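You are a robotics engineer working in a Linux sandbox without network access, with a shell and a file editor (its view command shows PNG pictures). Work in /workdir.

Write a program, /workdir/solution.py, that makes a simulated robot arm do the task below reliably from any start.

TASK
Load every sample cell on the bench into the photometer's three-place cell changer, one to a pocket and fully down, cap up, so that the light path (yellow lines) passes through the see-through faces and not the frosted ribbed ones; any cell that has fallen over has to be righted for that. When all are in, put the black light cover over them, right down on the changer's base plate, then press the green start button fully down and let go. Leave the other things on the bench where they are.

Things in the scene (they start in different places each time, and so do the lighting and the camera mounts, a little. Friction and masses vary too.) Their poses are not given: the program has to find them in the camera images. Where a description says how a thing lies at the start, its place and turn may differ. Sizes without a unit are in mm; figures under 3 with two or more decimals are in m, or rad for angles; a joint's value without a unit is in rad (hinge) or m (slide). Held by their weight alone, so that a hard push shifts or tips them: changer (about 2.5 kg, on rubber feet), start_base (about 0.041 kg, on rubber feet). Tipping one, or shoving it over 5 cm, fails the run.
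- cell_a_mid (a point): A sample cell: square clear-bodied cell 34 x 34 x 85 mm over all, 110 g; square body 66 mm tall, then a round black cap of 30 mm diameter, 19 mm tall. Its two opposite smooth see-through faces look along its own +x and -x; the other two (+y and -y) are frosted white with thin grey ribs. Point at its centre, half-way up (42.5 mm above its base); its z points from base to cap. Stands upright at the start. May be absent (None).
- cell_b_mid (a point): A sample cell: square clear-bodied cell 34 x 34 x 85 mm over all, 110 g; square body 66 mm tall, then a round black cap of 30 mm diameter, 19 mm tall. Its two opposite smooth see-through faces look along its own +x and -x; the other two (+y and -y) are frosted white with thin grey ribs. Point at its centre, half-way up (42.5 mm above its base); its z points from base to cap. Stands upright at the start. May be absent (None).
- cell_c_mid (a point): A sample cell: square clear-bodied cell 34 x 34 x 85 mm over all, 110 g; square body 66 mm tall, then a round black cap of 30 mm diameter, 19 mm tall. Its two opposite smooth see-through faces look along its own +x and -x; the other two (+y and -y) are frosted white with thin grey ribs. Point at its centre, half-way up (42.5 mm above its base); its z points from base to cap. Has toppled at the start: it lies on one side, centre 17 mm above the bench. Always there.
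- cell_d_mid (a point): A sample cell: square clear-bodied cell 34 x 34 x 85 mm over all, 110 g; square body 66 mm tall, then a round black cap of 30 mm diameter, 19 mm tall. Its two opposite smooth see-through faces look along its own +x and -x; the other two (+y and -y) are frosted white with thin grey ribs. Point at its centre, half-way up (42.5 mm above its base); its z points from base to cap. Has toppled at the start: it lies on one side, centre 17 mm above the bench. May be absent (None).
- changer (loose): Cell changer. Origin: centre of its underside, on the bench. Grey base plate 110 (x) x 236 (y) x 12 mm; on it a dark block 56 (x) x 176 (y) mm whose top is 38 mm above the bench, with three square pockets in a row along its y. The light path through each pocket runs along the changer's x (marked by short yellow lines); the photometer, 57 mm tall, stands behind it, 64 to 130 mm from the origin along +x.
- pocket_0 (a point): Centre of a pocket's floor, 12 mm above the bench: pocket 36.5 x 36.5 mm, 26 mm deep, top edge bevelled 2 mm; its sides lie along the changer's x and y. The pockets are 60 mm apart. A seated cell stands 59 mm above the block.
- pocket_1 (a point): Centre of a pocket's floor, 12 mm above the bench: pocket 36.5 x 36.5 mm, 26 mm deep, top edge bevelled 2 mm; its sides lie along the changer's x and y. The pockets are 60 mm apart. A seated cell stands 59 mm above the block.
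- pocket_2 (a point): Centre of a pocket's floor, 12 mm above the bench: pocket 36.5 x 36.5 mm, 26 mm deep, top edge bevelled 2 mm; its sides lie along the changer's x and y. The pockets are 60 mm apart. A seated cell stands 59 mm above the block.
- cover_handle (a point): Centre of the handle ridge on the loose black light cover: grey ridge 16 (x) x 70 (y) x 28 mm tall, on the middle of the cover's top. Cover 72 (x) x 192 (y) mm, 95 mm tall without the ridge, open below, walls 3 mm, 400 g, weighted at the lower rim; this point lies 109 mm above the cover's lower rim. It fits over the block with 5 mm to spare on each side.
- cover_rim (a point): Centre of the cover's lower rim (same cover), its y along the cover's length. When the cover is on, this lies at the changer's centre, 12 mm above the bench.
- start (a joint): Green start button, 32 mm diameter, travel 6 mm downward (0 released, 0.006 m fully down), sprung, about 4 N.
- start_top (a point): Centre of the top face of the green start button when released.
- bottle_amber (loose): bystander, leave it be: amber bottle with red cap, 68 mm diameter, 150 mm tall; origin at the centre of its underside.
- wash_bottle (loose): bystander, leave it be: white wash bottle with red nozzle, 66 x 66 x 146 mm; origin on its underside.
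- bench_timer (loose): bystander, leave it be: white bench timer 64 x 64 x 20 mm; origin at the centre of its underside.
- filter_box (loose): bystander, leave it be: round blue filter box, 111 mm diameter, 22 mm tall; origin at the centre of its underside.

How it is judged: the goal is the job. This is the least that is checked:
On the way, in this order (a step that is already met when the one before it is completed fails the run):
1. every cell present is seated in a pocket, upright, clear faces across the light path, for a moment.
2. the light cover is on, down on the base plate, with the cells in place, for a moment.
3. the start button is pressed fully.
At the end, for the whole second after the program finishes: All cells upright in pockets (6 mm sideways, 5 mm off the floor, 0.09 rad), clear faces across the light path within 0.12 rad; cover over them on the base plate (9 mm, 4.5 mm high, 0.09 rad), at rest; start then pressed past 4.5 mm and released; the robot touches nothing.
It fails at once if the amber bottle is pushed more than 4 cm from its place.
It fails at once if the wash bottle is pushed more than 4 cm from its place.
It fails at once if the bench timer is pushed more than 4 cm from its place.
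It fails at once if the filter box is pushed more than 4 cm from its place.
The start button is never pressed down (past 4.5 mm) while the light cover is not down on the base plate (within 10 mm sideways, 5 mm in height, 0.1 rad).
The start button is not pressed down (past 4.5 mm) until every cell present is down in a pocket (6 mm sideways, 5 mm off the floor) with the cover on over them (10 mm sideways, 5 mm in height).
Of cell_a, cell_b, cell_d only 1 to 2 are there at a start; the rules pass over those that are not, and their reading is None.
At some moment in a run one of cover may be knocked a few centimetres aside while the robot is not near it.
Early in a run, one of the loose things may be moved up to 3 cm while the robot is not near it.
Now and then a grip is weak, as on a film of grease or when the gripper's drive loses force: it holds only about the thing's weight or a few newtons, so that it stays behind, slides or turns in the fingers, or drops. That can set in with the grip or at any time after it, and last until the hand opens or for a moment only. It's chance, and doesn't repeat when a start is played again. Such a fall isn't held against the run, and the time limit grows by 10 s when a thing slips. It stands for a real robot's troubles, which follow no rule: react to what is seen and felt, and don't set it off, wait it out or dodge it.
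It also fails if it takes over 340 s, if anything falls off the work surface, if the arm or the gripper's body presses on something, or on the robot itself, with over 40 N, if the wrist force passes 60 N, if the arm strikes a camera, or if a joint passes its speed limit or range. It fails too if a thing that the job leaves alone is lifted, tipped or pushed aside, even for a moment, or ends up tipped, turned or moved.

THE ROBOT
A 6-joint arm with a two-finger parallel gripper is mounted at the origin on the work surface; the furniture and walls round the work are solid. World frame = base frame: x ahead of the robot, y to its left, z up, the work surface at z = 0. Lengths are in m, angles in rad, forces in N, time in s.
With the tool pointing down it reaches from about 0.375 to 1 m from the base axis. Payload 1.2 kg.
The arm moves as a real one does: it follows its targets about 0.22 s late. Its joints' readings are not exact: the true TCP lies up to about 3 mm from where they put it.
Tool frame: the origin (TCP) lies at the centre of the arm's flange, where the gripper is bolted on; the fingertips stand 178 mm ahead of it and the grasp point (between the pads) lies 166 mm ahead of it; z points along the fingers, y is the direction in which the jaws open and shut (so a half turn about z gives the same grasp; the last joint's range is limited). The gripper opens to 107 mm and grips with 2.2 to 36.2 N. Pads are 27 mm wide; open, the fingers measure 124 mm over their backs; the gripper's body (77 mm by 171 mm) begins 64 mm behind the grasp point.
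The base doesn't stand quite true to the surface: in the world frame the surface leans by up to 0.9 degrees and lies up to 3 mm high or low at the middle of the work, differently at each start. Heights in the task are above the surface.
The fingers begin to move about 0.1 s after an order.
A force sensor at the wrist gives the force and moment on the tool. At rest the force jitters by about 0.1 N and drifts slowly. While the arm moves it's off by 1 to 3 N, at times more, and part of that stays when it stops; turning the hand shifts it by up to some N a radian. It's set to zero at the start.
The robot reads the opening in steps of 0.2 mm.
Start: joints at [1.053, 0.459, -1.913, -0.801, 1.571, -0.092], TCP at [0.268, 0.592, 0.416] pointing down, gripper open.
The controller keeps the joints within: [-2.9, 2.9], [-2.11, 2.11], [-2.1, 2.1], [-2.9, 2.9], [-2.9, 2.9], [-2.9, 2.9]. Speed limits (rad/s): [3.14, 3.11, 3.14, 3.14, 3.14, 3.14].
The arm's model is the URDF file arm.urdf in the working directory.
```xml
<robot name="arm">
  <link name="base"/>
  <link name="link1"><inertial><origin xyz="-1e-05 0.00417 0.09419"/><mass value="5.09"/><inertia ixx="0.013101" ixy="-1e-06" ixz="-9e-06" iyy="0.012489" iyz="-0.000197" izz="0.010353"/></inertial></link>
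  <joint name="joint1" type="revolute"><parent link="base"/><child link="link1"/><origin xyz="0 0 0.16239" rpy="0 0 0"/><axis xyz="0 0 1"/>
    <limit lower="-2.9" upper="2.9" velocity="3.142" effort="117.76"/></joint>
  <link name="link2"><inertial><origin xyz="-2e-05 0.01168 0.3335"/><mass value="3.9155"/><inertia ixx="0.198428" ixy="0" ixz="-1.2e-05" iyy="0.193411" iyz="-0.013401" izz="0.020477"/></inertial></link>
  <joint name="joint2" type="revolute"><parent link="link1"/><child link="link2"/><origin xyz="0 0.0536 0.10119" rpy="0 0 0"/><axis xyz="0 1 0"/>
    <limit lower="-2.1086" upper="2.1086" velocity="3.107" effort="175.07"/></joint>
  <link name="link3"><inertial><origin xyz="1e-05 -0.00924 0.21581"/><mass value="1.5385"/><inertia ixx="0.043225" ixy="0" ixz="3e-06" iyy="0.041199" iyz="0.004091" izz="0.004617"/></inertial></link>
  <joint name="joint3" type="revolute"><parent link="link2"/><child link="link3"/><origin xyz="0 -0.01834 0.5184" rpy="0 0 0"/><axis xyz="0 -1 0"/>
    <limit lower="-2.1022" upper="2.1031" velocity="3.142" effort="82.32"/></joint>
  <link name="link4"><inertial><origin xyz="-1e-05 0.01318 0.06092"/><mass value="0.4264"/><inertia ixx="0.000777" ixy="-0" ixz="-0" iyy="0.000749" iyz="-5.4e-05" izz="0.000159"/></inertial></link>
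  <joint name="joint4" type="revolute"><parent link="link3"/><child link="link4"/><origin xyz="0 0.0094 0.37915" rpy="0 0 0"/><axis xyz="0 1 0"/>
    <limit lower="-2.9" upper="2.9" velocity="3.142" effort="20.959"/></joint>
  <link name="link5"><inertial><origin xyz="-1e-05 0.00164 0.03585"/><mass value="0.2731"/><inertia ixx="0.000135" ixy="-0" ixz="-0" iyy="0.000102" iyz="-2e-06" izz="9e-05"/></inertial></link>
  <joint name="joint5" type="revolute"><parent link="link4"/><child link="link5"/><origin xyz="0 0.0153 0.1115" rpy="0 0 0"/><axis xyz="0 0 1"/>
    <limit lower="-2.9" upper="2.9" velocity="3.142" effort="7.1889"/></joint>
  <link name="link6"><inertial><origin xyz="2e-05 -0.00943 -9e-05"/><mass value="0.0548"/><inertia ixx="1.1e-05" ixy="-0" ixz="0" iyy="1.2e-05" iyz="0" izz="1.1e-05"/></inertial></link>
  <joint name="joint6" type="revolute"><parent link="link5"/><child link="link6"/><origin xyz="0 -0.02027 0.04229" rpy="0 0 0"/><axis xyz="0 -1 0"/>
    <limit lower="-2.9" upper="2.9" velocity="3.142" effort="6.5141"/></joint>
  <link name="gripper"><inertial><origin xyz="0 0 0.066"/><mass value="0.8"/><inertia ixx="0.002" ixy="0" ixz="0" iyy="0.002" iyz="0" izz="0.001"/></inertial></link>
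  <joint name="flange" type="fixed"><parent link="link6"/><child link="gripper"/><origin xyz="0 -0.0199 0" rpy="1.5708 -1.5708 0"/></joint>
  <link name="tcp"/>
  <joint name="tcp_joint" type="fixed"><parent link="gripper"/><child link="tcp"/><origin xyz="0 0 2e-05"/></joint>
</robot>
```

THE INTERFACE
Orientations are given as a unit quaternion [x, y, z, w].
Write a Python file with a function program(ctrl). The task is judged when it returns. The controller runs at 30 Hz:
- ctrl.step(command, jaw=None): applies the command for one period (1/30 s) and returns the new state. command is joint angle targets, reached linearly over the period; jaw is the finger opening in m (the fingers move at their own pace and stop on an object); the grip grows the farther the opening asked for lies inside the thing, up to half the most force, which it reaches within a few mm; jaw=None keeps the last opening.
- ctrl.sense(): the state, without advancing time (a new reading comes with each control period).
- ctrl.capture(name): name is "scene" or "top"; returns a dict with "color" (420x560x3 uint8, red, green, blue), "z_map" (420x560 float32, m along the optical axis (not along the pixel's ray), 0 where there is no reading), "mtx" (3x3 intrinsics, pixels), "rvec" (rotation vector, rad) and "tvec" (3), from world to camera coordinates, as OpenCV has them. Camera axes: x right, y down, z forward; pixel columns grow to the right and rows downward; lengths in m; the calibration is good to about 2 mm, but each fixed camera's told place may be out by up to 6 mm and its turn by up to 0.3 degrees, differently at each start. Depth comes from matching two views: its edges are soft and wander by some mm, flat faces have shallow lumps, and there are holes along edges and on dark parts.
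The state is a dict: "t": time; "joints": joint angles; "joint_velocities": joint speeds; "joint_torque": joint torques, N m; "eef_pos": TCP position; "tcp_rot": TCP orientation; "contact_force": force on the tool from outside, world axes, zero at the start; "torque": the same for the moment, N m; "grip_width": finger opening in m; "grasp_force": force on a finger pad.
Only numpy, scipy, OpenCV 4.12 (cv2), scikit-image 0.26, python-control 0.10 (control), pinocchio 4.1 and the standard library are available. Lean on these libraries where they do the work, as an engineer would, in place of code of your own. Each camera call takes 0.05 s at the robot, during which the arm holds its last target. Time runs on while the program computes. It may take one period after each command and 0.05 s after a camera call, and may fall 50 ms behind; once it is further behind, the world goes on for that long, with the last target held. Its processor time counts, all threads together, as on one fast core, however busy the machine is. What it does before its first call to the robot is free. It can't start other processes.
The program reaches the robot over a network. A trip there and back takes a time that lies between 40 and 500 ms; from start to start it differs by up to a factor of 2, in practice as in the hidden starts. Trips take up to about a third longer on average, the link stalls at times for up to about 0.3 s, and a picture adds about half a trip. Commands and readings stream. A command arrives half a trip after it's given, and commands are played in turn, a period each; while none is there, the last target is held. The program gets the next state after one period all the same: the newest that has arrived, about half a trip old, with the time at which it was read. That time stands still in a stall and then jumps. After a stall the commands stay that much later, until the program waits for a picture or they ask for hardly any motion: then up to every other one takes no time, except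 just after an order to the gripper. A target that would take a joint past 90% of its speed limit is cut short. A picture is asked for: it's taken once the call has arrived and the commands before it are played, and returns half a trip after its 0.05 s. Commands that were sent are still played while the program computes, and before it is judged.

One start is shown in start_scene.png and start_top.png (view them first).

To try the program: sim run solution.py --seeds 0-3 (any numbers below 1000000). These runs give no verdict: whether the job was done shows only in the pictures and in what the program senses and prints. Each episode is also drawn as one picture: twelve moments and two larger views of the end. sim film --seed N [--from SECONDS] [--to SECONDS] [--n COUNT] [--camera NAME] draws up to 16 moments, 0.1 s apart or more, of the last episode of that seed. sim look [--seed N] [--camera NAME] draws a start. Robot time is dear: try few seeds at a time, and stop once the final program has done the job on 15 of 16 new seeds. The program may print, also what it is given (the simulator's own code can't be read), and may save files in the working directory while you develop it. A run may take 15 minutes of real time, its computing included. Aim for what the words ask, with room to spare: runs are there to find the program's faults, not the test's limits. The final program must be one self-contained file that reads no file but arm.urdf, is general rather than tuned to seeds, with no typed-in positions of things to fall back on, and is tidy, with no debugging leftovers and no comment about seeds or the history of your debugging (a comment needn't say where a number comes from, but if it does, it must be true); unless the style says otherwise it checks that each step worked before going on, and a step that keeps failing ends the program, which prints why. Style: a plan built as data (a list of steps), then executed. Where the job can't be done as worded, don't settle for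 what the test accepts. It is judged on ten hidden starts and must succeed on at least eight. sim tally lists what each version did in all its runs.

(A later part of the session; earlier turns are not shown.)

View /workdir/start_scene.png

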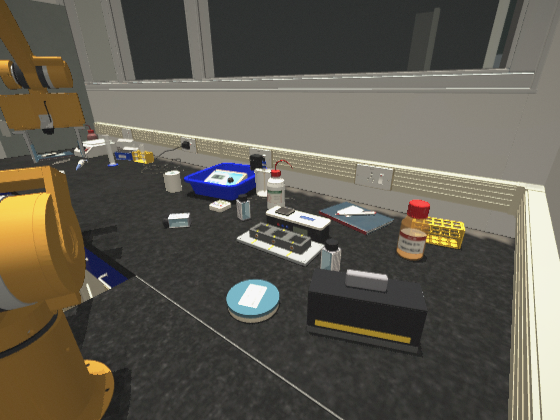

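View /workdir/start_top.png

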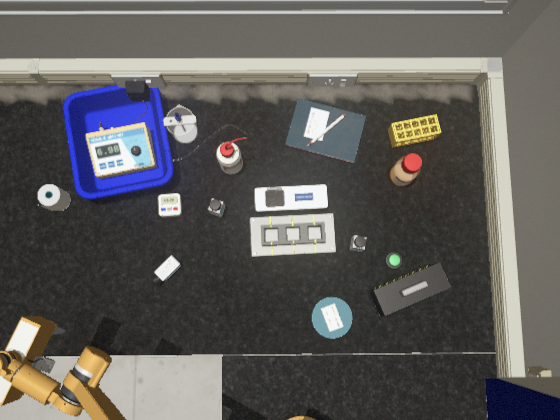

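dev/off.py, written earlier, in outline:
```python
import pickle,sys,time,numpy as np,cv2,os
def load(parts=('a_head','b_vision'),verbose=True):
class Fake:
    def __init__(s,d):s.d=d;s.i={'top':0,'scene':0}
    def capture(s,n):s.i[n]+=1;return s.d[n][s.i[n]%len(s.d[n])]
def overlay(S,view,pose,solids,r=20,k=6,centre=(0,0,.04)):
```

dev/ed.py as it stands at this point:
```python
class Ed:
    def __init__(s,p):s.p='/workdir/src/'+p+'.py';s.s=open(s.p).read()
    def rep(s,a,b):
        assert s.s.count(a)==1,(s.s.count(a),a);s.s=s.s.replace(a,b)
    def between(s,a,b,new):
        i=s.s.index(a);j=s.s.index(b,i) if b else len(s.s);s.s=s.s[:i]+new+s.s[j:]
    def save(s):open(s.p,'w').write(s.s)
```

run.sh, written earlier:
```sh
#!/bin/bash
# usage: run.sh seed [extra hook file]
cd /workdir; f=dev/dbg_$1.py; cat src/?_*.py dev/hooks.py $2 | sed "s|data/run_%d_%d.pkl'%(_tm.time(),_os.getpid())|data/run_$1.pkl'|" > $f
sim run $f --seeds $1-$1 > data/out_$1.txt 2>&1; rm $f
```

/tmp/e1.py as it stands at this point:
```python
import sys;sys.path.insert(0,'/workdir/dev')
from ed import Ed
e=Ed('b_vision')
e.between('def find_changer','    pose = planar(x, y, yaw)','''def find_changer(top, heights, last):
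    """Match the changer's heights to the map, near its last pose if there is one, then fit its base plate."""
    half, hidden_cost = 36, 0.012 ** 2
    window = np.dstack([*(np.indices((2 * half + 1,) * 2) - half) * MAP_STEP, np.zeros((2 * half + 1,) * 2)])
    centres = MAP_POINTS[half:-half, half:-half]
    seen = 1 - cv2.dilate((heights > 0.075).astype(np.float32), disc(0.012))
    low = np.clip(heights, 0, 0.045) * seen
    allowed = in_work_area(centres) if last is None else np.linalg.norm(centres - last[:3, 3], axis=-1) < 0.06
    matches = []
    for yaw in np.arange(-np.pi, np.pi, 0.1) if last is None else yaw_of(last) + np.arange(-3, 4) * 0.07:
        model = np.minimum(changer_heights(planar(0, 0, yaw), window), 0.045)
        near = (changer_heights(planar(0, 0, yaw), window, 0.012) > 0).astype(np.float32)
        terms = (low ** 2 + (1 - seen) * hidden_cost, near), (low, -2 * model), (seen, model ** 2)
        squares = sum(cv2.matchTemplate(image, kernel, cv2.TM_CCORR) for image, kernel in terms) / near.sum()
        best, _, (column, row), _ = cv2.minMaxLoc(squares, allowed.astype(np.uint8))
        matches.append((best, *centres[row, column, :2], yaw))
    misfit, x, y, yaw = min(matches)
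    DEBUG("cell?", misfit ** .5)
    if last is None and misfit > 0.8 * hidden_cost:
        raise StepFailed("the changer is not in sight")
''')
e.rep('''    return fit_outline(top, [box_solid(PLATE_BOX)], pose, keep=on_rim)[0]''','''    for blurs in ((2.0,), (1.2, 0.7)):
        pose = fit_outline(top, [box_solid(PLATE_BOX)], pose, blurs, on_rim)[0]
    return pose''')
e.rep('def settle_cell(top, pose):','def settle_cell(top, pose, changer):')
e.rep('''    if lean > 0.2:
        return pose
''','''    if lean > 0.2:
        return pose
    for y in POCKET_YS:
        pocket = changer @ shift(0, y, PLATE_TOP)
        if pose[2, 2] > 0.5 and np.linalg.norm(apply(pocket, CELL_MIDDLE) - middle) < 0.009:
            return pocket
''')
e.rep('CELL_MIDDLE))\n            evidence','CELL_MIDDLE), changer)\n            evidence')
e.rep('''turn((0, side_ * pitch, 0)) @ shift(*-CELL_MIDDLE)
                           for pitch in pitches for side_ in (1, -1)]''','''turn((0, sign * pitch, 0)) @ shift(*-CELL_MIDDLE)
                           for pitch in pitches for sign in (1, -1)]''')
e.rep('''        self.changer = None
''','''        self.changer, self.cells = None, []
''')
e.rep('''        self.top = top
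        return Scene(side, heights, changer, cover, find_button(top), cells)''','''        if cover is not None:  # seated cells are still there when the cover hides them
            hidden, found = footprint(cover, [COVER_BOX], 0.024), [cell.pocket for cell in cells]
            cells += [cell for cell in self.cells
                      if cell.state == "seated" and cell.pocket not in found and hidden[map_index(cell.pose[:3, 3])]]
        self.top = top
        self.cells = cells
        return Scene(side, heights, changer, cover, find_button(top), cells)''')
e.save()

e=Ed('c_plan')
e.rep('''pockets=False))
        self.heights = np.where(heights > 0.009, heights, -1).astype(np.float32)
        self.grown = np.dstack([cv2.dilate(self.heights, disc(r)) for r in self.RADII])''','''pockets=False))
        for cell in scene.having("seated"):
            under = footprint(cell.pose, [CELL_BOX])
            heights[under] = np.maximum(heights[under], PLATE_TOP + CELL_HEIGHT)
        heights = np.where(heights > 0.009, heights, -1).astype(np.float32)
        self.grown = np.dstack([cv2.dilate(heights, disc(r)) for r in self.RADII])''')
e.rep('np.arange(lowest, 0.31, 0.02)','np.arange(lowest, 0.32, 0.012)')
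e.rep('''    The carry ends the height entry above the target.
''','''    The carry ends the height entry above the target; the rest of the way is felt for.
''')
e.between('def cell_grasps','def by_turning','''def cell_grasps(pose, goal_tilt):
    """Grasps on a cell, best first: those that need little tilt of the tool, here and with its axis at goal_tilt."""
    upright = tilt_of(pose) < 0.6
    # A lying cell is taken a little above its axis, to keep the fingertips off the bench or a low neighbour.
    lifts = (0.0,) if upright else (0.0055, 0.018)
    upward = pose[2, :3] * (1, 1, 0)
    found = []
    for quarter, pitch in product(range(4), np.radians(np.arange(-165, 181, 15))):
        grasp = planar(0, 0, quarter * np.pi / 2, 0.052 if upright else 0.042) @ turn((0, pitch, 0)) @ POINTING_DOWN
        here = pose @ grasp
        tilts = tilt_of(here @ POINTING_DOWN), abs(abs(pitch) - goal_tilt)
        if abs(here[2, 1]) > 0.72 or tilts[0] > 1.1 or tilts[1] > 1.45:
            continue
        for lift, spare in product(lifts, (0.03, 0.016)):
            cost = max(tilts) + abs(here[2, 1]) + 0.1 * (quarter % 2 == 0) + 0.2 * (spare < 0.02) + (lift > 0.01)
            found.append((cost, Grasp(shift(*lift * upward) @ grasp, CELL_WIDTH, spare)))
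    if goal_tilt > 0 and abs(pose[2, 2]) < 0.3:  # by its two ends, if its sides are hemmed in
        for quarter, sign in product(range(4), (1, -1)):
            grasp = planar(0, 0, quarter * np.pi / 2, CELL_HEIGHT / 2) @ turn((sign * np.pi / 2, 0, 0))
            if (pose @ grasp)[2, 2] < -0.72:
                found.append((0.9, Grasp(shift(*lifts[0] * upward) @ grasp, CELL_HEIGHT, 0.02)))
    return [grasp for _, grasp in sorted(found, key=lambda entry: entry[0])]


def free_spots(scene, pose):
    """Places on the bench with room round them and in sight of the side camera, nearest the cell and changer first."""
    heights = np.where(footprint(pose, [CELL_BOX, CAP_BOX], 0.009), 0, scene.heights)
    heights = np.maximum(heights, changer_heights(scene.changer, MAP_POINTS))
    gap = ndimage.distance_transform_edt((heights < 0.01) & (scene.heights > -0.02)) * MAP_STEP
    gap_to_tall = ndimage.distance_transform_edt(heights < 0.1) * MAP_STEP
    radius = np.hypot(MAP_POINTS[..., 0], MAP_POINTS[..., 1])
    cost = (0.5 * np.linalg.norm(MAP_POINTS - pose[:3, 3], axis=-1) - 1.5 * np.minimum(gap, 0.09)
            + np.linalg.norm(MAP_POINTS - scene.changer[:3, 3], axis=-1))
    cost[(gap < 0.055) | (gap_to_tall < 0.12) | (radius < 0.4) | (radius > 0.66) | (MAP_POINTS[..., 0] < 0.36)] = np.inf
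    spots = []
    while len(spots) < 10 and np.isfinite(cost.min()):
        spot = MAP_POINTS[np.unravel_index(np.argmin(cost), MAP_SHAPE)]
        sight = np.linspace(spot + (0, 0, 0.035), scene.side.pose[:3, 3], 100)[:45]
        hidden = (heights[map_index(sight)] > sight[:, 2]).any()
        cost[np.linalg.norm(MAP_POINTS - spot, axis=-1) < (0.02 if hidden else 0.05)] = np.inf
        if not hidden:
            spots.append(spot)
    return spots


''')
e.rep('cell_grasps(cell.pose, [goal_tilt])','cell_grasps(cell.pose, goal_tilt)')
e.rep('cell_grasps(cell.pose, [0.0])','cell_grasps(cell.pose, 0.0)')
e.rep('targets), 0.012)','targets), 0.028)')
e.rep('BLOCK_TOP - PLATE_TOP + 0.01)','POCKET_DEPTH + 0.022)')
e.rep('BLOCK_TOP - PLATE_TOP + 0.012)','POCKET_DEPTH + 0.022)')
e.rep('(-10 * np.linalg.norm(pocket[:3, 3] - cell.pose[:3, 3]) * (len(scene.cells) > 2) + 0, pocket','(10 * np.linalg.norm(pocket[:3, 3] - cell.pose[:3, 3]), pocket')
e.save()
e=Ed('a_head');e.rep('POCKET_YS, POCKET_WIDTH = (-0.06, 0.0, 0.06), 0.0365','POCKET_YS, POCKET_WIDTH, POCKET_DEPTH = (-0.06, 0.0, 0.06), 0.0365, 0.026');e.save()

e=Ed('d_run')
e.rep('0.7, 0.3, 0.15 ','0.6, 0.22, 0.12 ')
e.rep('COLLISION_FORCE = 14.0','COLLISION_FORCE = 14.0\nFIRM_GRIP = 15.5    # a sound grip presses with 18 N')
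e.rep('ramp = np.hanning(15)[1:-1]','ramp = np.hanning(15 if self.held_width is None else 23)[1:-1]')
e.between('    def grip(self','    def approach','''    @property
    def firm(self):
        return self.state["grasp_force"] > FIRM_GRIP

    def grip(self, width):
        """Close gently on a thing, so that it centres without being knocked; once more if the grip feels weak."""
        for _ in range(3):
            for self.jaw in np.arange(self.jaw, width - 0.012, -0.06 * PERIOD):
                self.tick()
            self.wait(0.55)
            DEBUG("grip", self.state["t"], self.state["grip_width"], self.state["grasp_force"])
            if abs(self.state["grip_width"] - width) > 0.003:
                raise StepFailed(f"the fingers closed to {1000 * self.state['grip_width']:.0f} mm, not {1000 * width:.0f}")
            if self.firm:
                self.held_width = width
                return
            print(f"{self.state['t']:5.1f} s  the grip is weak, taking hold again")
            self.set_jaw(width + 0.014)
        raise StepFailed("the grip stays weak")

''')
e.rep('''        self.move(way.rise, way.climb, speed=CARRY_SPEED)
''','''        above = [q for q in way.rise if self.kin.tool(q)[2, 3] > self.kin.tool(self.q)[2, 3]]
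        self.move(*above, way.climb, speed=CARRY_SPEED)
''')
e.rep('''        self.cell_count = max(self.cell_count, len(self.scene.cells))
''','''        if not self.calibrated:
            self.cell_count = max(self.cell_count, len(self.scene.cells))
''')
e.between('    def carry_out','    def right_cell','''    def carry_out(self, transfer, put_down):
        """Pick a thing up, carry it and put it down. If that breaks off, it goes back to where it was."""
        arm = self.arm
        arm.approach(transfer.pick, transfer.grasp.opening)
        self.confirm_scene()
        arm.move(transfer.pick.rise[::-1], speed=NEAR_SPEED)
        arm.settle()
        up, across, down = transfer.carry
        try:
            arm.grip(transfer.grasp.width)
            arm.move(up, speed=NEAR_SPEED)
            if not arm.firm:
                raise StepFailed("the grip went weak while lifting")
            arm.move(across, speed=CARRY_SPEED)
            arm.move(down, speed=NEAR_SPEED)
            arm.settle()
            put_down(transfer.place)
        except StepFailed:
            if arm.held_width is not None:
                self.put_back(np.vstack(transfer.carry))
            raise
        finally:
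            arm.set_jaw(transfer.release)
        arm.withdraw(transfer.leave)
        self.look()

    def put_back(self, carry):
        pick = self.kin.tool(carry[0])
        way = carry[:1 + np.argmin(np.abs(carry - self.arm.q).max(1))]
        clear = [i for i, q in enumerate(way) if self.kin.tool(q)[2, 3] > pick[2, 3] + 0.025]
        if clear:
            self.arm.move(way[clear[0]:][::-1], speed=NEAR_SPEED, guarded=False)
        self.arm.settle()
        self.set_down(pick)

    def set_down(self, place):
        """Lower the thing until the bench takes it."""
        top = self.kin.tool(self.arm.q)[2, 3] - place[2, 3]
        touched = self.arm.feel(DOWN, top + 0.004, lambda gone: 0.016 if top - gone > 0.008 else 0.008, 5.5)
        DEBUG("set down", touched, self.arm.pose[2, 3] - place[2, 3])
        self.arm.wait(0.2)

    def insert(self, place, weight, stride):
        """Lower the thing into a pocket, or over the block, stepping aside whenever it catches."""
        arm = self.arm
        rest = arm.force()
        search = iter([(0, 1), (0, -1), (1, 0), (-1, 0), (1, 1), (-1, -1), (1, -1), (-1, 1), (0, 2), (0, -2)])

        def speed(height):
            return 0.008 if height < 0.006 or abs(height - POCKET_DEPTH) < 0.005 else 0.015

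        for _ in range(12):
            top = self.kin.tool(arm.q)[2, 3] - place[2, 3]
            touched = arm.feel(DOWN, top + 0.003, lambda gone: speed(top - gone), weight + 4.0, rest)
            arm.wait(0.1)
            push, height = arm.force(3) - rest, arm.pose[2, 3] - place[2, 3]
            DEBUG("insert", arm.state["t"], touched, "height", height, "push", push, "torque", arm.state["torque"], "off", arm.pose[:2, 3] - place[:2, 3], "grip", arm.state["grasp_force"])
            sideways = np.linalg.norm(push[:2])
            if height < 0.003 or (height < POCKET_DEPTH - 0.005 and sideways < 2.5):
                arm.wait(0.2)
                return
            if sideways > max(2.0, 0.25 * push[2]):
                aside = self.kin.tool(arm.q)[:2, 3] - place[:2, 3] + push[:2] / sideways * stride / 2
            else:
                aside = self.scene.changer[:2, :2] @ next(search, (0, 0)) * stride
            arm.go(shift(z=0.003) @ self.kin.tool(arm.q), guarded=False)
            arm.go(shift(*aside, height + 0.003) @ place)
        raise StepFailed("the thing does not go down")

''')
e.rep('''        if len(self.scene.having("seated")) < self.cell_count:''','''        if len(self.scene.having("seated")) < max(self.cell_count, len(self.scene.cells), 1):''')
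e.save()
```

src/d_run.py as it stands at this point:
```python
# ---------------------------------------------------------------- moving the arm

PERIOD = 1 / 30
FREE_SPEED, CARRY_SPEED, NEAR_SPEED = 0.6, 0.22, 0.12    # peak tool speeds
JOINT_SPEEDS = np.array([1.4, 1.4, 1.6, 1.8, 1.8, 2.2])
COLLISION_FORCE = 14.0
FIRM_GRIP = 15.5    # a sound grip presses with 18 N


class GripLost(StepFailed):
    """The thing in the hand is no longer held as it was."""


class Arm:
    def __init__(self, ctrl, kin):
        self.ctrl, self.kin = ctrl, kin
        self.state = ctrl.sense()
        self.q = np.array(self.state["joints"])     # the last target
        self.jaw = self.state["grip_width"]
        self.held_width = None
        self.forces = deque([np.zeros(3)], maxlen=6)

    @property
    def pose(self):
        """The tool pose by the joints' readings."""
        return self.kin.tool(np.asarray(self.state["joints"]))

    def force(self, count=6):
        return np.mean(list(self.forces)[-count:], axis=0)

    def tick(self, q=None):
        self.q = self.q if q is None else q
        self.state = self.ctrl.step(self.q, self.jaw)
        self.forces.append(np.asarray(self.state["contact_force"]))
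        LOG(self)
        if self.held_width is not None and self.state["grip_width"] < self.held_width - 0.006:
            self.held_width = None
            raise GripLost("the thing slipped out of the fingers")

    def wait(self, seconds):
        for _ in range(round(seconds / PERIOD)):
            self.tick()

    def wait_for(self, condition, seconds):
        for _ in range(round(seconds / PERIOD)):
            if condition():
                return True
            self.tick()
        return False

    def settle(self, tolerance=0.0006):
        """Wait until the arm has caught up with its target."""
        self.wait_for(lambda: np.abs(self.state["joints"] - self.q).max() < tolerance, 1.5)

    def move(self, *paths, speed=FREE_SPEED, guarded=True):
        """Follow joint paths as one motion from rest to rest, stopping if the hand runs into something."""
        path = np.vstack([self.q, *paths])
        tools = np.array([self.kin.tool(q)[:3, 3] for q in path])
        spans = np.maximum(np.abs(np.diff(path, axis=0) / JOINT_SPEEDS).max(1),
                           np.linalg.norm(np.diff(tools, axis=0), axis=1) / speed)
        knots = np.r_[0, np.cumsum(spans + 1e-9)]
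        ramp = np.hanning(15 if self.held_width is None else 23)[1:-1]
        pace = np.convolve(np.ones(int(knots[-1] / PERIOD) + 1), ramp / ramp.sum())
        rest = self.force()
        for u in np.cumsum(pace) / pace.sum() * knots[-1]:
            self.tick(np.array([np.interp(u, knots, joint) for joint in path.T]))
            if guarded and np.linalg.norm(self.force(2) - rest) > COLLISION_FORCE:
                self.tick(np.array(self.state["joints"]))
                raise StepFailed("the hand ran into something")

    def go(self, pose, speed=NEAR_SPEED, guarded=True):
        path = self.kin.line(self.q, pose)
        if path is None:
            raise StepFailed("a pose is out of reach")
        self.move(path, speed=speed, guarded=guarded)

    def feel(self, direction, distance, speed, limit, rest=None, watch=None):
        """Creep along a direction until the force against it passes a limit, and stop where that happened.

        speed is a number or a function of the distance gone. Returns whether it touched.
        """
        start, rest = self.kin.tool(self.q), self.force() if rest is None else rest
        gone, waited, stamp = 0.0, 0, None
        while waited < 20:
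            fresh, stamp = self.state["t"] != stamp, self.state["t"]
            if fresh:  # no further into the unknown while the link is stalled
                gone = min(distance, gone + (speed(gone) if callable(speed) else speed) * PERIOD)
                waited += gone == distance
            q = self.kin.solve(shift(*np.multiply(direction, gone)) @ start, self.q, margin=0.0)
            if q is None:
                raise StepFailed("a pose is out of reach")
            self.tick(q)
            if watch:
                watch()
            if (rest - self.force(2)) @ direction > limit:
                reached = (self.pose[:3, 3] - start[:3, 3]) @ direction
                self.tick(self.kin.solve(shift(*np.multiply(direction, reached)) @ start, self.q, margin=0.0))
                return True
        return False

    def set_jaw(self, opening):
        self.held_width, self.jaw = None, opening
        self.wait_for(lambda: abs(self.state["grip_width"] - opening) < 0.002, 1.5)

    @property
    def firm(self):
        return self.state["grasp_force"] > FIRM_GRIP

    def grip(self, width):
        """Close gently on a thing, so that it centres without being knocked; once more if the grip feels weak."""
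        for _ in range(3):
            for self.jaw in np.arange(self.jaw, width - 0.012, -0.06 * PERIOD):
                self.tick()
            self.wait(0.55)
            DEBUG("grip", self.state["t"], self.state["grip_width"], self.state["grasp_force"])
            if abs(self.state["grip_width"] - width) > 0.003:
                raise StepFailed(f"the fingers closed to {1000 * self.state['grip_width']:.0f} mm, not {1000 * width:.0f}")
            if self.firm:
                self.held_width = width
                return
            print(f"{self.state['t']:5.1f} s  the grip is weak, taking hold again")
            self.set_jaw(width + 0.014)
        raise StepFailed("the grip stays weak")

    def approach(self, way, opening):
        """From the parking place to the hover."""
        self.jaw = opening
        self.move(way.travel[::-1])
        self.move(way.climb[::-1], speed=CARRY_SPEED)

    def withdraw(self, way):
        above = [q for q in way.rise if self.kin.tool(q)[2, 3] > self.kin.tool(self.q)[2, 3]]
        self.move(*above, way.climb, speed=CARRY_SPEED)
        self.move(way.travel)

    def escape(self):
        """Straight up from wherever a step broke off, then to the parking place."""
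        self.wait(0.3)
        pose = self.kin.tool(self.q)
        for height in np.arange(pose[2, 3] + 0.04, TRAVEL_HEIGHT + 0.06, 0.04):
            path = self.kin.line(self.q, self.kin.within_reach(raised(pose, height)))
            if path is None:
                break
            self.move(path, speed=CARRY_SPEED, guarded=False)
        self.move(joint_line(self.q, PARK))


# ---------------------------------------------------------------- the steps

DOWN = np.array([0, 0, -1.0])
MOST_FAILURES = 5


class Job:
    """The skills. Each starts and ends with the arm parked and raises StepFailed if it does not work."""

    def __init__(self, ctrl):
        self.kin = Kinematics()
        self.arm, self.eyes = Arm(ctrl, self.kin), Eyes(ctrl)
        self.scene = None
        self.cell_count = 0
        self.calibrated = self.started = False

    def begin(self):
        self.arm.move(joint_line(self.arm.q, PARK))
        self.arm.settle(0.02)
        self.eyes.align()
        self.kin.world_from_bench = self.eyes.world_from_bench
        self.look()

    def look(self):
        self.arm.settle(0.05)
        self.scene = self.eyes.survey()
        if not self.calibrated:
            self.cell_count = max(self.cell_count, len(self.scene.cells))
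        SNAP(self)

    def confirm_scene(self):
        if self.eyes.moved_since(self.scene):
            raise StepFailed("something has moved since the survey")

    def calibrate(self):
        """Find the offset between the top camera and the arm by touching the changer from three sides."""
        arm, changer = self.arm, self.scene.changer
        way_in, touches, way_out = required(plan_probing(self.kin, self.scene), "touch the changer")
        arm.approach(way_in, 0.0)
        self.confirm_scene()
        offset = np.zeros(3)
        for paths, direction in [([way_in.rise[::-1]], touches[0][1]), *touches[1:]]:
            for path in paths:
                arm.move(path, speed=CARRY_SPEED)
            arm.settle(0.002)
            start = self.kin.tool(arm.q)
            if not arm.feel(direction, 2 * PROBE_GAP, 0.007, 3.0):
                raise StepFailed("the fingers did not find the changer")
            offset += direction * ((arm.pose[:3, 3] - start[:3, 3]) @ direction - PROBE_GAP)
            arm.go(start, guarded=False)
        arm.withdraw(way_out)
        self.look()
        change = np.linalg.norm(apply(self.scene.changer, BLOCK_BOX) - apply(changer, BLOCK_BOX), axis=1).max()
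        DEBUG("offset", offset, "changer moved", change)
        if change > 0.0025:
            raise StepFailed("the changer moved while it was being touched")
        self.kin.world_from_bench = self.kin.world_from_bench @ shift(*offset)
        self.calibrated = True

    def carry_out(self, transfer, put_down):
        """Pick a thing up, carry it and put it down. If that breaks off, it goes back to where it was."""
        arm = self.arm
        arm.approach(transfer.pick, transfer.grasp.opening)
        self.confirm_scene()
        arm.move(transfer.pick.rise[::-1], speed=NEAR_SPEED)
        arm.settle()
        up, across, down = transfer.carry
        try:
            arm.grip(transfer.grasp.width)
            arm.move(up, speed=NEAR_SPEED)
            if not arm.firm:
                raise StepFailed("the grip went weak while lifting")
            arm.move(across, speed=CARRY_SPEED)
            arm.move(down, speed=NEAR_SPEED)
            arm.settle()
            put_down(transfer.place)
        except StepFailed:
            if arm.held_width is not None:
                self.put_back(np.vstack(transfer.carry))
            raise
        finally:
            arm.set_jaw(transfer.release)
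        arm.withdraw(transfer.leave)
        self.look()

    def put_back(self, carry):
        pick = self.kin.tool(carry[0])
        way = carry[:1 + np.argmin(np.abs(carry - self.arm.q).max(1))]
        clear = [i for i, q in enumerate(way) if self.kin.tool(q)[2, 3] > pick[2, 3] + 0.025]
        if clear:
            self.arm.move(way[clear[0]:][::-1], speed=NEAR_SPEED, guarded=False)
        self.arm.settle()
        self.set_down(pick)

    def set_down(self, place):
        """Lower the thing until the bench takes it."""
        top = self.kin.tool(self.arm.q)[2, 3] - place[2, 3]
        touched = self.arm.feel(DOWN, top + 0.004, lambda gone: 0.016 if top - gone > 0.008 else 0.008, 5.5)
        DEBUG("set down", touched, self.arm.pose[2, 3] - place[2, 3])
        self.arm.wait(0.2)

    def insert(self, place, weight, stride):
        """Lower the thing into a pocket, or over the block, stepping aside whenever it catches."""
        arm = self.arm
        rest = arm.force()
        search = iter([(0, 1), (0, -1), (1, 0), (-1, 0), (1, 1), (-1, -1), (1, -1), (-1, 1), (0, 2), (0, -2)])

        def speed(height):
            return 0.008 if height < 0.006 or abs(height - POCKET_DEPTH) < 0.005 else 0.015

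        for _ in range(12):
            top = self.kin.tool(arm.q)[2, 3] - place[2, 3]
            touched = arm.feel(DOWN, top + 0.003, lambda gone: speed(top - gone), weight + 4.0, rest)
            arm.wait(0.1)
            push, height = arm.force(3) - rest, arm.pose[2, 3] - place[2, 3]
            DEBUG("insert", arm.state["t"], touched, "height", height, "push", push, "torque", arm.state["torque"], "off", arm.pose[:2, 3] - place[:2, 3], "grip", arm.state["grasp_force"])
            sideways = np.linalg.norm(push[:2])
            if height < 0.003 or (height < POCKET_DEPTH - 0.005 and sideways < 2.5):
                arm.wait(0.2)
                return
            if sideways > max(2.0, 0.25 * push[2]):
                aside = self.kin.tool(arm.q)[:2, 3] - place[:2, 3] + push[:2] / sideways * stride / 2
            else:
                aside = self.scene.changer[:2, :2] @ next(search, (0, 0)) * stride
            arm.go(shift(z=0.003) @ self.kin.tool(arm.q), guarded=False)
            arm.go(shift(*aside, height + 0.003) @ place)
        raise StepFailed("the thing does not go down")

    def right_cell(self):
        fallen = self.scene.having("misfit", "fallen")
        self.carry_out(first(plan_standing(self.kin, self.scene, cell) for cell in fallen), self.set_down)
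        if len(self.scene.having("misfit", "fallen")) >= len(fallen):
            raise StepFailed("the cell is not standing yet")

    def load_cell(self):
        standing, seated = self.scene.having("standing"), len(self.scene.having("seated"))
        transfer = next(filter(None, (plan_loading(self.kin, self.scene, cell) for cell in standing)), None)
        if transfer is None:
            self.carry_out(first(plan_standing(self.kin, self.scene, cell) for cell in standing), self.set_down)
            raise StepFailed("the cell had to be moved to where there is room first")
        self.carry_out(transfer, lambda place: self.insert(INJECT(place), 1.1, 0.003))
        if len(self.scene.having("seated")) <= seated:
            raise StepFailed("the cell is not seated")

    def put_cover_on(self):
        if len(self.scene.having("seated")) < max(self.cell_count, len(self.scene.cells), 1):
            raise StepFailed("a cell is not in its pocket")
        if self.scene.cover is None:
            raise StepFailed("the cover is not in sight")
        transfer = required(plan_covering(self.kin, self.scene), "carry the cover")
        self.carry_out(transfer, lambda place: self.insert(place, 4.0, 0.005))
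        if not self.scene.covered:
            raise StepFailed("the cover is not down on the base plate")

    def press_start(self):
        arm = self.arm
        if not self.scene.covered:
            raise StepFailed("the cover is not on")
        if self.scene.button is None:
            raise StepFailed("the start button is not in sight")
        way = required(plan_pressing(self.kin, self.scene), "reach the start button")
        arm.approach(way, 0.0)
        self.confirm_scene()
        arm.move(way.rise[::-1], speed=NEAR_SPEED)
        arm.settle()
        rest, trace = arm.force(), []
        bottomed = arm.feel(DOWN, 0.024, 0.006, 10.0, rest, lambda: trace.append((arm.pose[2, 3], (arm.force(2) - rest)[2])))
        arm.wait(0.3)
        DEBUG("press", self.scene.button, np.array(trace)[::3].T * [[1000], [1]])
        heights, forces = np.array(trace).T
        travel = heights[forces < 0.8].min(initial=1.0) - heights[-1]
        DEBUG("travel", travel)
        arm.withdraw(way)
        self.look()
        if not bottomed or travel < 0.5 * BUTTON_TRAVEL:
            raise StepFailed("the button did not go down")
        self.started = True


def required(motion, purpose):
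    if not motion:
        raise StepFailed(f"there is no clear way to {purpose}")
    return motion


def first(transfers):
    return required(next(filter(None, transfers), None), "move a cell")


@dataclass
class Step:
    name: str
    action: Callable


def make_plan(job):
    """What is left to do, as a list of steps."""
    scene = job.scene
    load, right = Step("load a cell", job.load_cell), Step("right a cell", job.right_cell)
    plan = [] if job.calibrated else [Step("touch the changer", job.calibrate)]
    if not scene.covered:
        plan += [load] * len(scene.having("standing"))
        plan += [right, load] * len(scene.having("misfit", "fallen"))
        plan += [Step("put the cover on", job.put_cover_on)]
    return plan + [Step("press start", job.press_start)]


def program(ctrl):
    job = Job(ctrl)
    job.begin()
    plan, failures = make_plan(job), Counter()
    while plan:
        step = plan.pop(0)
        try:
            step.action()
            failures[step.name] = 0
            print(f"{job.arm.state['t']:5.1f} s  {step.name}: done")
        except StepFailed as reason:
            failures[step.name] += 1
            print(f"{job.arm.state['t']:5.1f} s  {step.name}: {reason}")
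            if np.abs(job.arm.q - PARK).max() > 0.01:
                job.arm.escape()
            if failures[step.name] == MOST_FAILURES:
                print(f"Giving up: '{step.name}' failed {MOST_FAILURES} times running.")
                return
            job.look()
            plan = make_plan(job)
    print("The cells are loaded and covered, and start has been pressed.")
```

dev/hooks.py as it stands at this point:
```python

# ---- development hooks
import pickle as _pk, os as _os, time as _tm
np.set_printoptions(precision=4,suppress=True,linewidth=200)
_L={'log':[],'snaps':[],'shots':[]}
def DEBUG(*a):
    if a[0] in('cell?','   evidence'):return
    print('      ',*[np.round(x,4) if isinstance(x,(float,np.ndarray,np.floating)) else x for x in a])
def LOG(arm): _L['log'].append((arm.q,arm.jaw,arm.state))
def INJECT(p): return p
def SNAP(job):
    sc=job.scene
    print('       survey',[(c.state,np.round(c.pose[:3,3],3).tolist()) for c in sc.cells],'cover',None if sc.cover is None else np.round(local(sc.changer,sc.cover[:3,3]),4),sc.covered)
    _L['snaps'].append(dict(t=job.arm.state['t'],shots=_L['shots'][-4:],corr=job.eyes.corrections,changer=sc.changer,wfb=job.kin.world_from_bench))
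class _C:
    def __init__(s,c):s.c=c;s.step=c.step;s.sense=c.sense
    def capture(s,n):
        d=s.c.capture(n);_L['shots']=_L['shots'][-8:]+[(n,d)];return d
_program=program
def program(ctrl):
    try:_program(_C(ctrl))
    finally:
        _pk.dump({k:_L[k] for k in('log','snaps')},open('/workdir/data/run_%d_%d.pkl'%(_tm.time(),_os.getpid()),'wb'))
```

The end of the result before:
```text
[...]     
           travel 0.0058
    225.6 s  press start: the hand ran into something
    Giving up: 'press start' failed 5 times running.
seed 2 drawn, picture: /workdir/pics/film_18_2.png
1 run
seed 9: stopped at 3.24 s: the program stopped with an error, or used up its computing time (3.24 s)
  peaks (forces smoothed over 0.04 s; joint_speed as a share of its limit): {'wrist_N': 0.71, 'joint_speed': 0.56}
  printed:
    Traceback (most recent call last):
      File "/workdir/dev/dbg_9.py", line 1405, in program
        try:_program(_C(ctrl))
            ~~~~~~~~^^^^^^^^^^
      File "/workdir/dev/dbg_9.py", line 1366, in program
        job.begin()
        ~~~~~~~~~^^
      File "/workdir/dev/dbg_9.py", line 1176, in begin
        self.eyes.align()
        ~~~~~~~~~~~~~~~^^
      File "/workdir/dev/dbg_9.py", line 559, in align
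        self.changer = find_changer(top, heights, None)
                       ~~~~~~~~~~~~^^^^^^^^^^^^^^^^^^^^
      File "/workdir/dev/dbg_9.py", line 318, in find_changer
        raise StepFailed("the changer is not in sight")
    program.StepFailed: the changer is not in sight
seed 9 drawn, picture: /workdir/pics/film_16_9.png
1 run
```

```bash
cd /workdir; cat > dev/off2.py <<'E'
import sys;sys.path.insert(0,'dev')
from off import *
S=load(verbose=False);ims=[]
for s in range(12):
    S.DEBUG=lambda *a:print(s,a) if len(a)==2 and a[0]=='cell?' else None
    e=S.Eyes(Fake(pickle.load(open(f'data/s{s}.pkl','rb'))))
    try:e.align()
    except S.StepFailed:continue
    sc=e.survey()
    for c in sc.having('standing'):
        p2=S.fit_outline(sc.side,S.CELL_SOLIDS[:1],c.pose)[0]
        d=p2[:3,3]-c.pose[:3,3];r=c.pose[:2,3]-sc.side.pose[:2,3];r/=np.linalg.norm(r)
        print('  ',c.pose[:2,3],'side-top along/across mm',round(1e3*d[:2]@r,1),round(1e3*(r[0]*d[1]-r[1]*d[0]),1),'yaw',round(S.wrap(S.yaw_of(p2)-S.yaw_of(c.pose)),3))
        im=overlay(S,e.top,c.pose,S.CELL_SOLIDS,12,20)
        ims.append(cv2.resize(np.clip(im*1.3,0,255).astype(np.uint8),(360,360)))
cv2.imwrite('pics/c.png',tiles(ims,5))
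E
OPENBLAS_NUM_THREADS=1 python3 dev/off2.py
```

View /workdir/pics/c.png

```text
0 ('cell?', 0.01008700418305078)
0 ('cell?', 0.009742458252893754)
   [ 0.4765 -0.0466] side-top along/across mm 5.5 0.9 yaw -0.014
   [0.5464 0.1798] side-top along/across mm 6.9 1.1 yaw 0.006
1 ('cell?', 0.009430213263543877)
1 ('cell?', 0.008857848620833149)
   [0.4963 0.0065] side-top along/across mm 5.1 1.8 yaw 0.023
2 ('cell?', 0.0095701114538543)
2 ('cell?', 0.008988551585948312)
   [0.6902 0.0926] side-top along/across mm 6.7 7.4 yaw -0.016
3 ('cell?', 0.010265915939076331)
3 ('cell?', 0.009809224211980062)
   [ 0.4126 -0.1238] side-top along/across mm 4.4 0.1 yaw -0.006
4 ('cell?', 0.010044020026948588)
4 ('cell?', 0.009683191051107837)
   [0.4577 0.0382] side-top along/across mm 5.1 1.7 yaw -0.0
5 ('cell?', 0.010587267385241107)
5 ('cell?', 0.010385962897763648)
   [ 0.4364 -0.0382] side-top along/across mm 5.2 2.0 yaw 0.02
   [0.6945 0.1578] side-top along/across mm 7.9 6.7 yaw 0.507
6 ('cell?', 0.009245135842104318)
6 ('cell?', 0.009023020295255871)
   [0.5826 0.2137] side-top along/across mm 6.3 4.9 yaw -0.111
7 ('cell?', 0.009584170096074787)
7 ('cell?', 0.009658532492601823)
   [0.6537 0.2467] side-top along/across mm 7.5 1.4 yaw -0.008
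8 ('cell?', 0.010720181344014043)
8 ('cell?', 0.010303808021874401)
   [ 0.4357 -0.0976] side-top along/across mm 6.8 0.6 yaw -0.014
   [0.6386 0.1779] side-top along/across mm 8.1 0.0 yaw 1.017
9 ('cell?', 0.010657154099172532)
9 ('cell?', 0.01036210535389961)
   [0.5148 0.2525] side-top along/across mm 4.7 1.5 yaw 0.012
10 ('cell?', 0.00954762562689971)
10 ('cell?', 0.009498947397503026)
   [ 0.4731 -0.1212] side-top along/across mm 5.3 3.7 yaw -0.008
11 ('cell?', 0.010159410087647295)
11 ('cell?', 0.010148798648922576)
   [ 0.4147 -0.1568] side-top along/across mm 3.2 3.8 yaw 0.001
```

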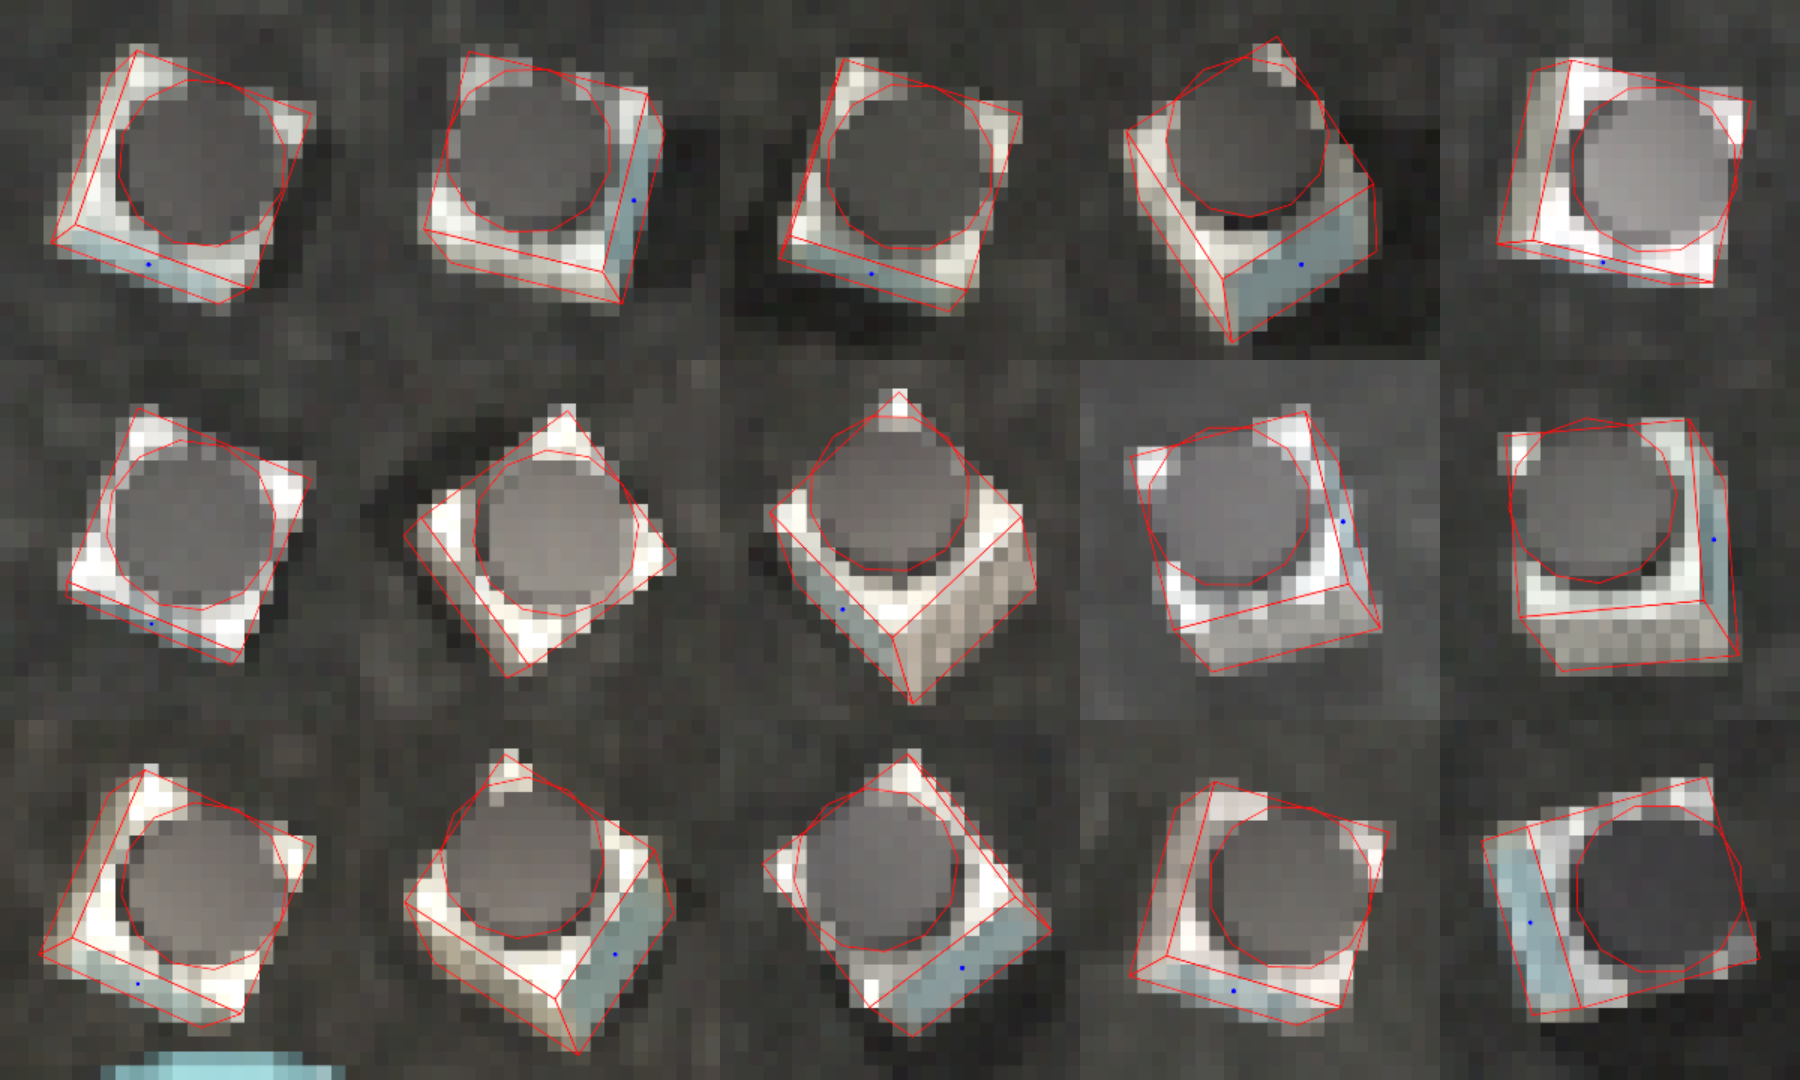

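```bash
cd /workdir; grep -A3 "transfer.*0.012 \]" data/out_2.txt | grep -E "transfer|insert" | cut -c1-260
cat > /tmp/e2.py <<'E'
import sys;sys.path.insert(0,'/workdir/dev')
from ed import Ed
e=Ed('b_vision')
e.rep('36, 0.012 ** 2','36, 0.014 ** 2')
e.rep('''        model = np.minimum(changer_heights(planar(0, 0, yaw), window), 0.045)
        near = (changer_heights(planar(0, 0, yaw), window, 0.012) > 0).astype(np.float32)
''','''        near = (changer_heights(planar(0, 0, yaw), window, 0.012) > 0).astype(np.float32)
        model = np.minimum(cv2.GaussianBlur(changer_heights(planar(0, 0, yaw), window), (0, 0), 1.2), 0.045) * near
''')
e.rep('''    if lean > 0.2:
        return pose
''','''    alone = axis == 2 and abs(base) < 0.007  # nothing but the changer holds a cell at a small lean
    if lean > (0.38 if alone else 0.2):
        return pose
''')
e.save()
e=Ed('d_run')
e.rep('rest = self.force()\n        for u','most = np.linalg.norm(self.force()) + COLLISION_FORCE\n        for u')
e.rep('np.linalg.norm(self.force(2) - rest) > COLLISION_FORCE','np.linalg.norm(self.force(2)) > most')
e.save()
s=open('/workdir/dev/hooks.py').read()
s=s.replace("shots=_L['shots'][-4:]","shots=[(n,dict(d,z_map=(d['z_map']*1e4).clip(0,65000).astype(np.uint16))) for n,d in _L['shots'][-4:]]").replace("if a[0] in('cell?','   evidence')","if a[0] in('cell?','   evidence','press') or (a[0]=='gone' and a[2]==0)")
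s=s.replace("        _pk.dump(","        import gzip\n        for i,sn in enumerate(_L['snaps']): _pk.dump(sn,open('/workdir/data/snap_SEED_%d.pkl'%i,'wb'))\n        _L['snaps']=len(_L['snaps'])\n        _pk.dump(")
open('/workdir/dev/hooks.py','w').write(s)
E
python3 /tmp/e2.py; sed -i 's#| sed "s|#| sed "s/SEED/$1/; s|#' dev/run.sh; OPENBLAS_NUM_THREADS=1 python3 dev/off2.py | grep cell | tr '\n' ' ' | sed "s/('cell?',//g" | cut -c1-700
cat > dev/x_cal.py <<'E'
def _program(ctrl):
    job=Job(ctrl);job.begin();job.calibrate();arm,kin=job.arm,job.kin
    ch=job.scene.changer;hi=lambda p:raised(p,.13)
    arm.jaw=0.
    first=True
    for (x,y),yaw,d in(((0,.1135),np.pi/2,(0,-1,0)),((0,.1135),-np.pi/2,(0,-1,0)),((0,-.1135),-np.pi/2,(0,1,0)),((0,-.1135),np.pi/2,(0,1,0)),((-.0535,-.06),np.pi,(1,0,0)),((-.0535,.06),np.pi,(1,0,0))):
        p=fingertips_at(ch@planar(x,y,yaw,.024));q=kin.solve(raised(p,.16))
        arm.move(joint_line(arm.q,q));arm.go(p);arm.settle();arm.wait(.3);d=ch[:3,:3]@d
        arm.feel(d,.02,.005,3.);print('touch',x,y,yaw,'gap-12mm:',round(1e3*((arm.pose[:3,3]-p[:3,3])@d-.012),2),arm.q[5]);arm.go(p,guarded=False);arm.go(raised(p,.16))
    arm.escape()
    for yaw0 in(0,np.pi):
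        job.look();c=job.scene.having('standing')[0]
        for yaw in(yaw0,yaw0+np.pi/2):
            p=c.pose@planar(0,0,yaw,.052)@POINTING_DOWN;q=kin.solve(kin.within_reach(raised(p,.17)))
            if q is None:continue
            arm.jaw=.064;arm.move(joint_line(arm.q,q));arm.go(p);arm.settle();arm.grip(.034);arm.set_jaw(.064);print('q6',arm.q[5]);arm.go(kin.within_reach(raised(p,.17)))
        arm.escape();job.look();print('moved',(job.scene.having('standing')[0].pose[:3,3]-c.pose[:3,3])*1e3)
E
dev/run.sh 2 dev/x_cal.py; cut -c1-200 data/out_2.txt
```

```text
           transfer room 1.0 from [ 0.4453  0.0508 -0.    ] to [0.5836 0.0081 0.012 ] tilts 0.0 0.0 open 0.064 q [-0.0349  0.9    -1.7309  2.0763 -1.5828 -0.012 ] [-0.1008  1.0463 -1.2656  2.3961 -1.5832 -1.5071] level 0.116
           insert 55.2833 True height 0.0251 push [ 1.265   0.7434 10.2029] torque [-0.0939 -0.2681  0.0253] off [-0.      0.0001] grip 18.0884
           transfer room 1.0 from [0.6902 0.0926 0.    ] to [ 0.5738 -0.0511  0.012 ] tilts 0.0 0.0 open 0.064 q [ 0.0387  1.2756 -0.723   2.7077 -1.5824 -2.0732] [-0.2059  1.0374 -1.2925  2.3795 -1.5836 -1.6122] level 0.176
           insert 94.925 True height 0.0223 push [ 1.3235 -2.3379 11.1288] torque [-0.3623 -0.2853 -0.0348] off [-0.     -0.0002] grip 18.1001
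           transfer room 1.0 from [0.6022 0.1385 0.    ] to [ 0.564  -0.1103  0.012 ] tilts 0.0 0.0 open 0.064 q [ 0.1201  1.1122 -1.13    2.4633 -1.5819  0.6436] [-0.3112  1.0377 -1.295   2.3779 -1.5838  1.4241] level 0.176
           insert 136.6833 True height 0.0009 push [ 1.0209 -0.0055 10.1978] torque [-0.089  -0.1882  0.0029] off [0.     0.0001] grip 18.0653
           transfer room 1.0 from [ 0.5163 -0.3851  0.    ] to [ 0.5739 -0.051   0.012 ] tilts 0.4 0.4 open 0.1 q [-0.7468  0.8894 -1.3413  2.0856 -1.5777  0.0159] [-0.2137  0.7601 -1.5846  1.965  -1.6017 -0.0404] level 0.2768
           insert 157.7333 True height -0.0002 push [-2.2879  0.2093 14.3342] torque [ 0.1195 -0.0899 -0.0249] off [0.0001 0.    ] grip 18.1021
0  0.006412839114989918) 0  0.0060251760632963535) 1  0.005615459831521491) 1  0.005108471288452809) 2  0.005501211748343158) 2  0.004742294340834122) 3  0.006875279107900113) 3  0.0064272931319170785) 4  0.006161489824417601) 4  0.005810189373875323) 5  0.007049107433801197) 5  0.006696164026243203) 6  0.005858798172492497) 6  0.005587690049187169) 7  0.005551190334173381) 7  0.005559170379447603) 8  0.0068688279926084434) 8  0.006176481999394819) 9  0.006614295382609833) 9  0.006254662952646222) 10  0.005512600032147289) 10  0.005199444442645454) 11  0.006150457352236601) 11  0.006192202562911654) 
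seed 2: ran (121.1 s, 3.47 s of it while the program computed)
  peaks (forces smoothed over 0.04 s; joint_speed as a share of its limit): {'wrist_N': 8.29, 'joint_speed': 0.69}
  printed:
           align [0.0048 0.0011 0.0027]
           survey [('fallen', [0.508, 0.144, 0.017]), ('fallen', [0.597, 0.307, 0.017]), ('standing', [0.69, 0.093, 0.0])] cover [-0.0441 -0.3195  0.    ] False
           probing room 0.8 [0.     0.03   0.054  1.5708] [0.     0.1175 0.024  1.5708] [-0.0575  0.03    0.024   3.1416]
           survey [('fallen', [0.508, 0.144, 0.017]), ('standing', [0.69, 0.092, -0.0]), ('fallen', [0.597, 0.307, 0.017])] cover [-0.0441 -0.3195  0.    ] False
           offset [-0.0044 -0.0032 -0.0096] changer moved 0.0
    touch 0 0.1135 1.5707963267948966 gap-12mm: -0.1 1.7066017339776718
    touch 0 0.1135 -1.5707963267948966 gap-12mm: -0.14 -1.4349159539820804
    touch 0 -0.1135 -1.5707963267948966 gap-12mm: 0.54 -1.7877885930468742
    touch 0 -0.1135 1.5707963267948966 gap-12mm: 0.52 1.3537422155983843
    touch -0.0535 -0.06 3.141592653589793 gap-12mm: -0.07 -0.1576340322375731
    touch -0.0535 0.06 3.141592653589793 gap-12mm: -0.14 0.06929032317426359
           survey [('fallen', [0.508, 0.144, 0.017]), ('fallen', [0.597, 0.307, 0.017]), ('standing', [0.69, 0.092, -0.0])] cover [-0.0021 -0.339   0.    ] False
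           grip 88.8583 0.0339 18.0985
    q6 -0.5116824156292518
           grip 95.0583 0.0339 18.0892
    q6 -2.0824784664001776
           survey [('fallen', [0.508, 0.144, 0.017]), ('fallen', [0.597, 0.307, 0.017]), ('standing', [0.691, 0.09, 0.0])] cover [-0.0021 -0.339   0.    ] False
    moved [ 0.891  -2.1146  0.    ]
           survey [('fallen', [0.508, 0.144, 0.017]), ('fallen', [0.597, 0.307, 0.017]), ('standing', [0.691, 0.09, 0.0])] cover [-0.0021 -0.339   0.    ] False
           grip 107.3333 0.0339 18.0996
    q6 2.6172747312878366
           grip 113.5333 0.0339 18.0923
    q6 1.0464781270206736
           survey [('fallen', [0.508, 0.144, 0.017]), ('standing', [0.692, 0.089, 0.0]), ('fallen', [0.597, 0.307, 0.017])] cover [-0.0021 -0.339   0.    ] False
    moved [ 0.7243 -1.7172  0.    ]
seed 2 drawn, picture: /workdir/pics/film_19_2.png
1 run
```

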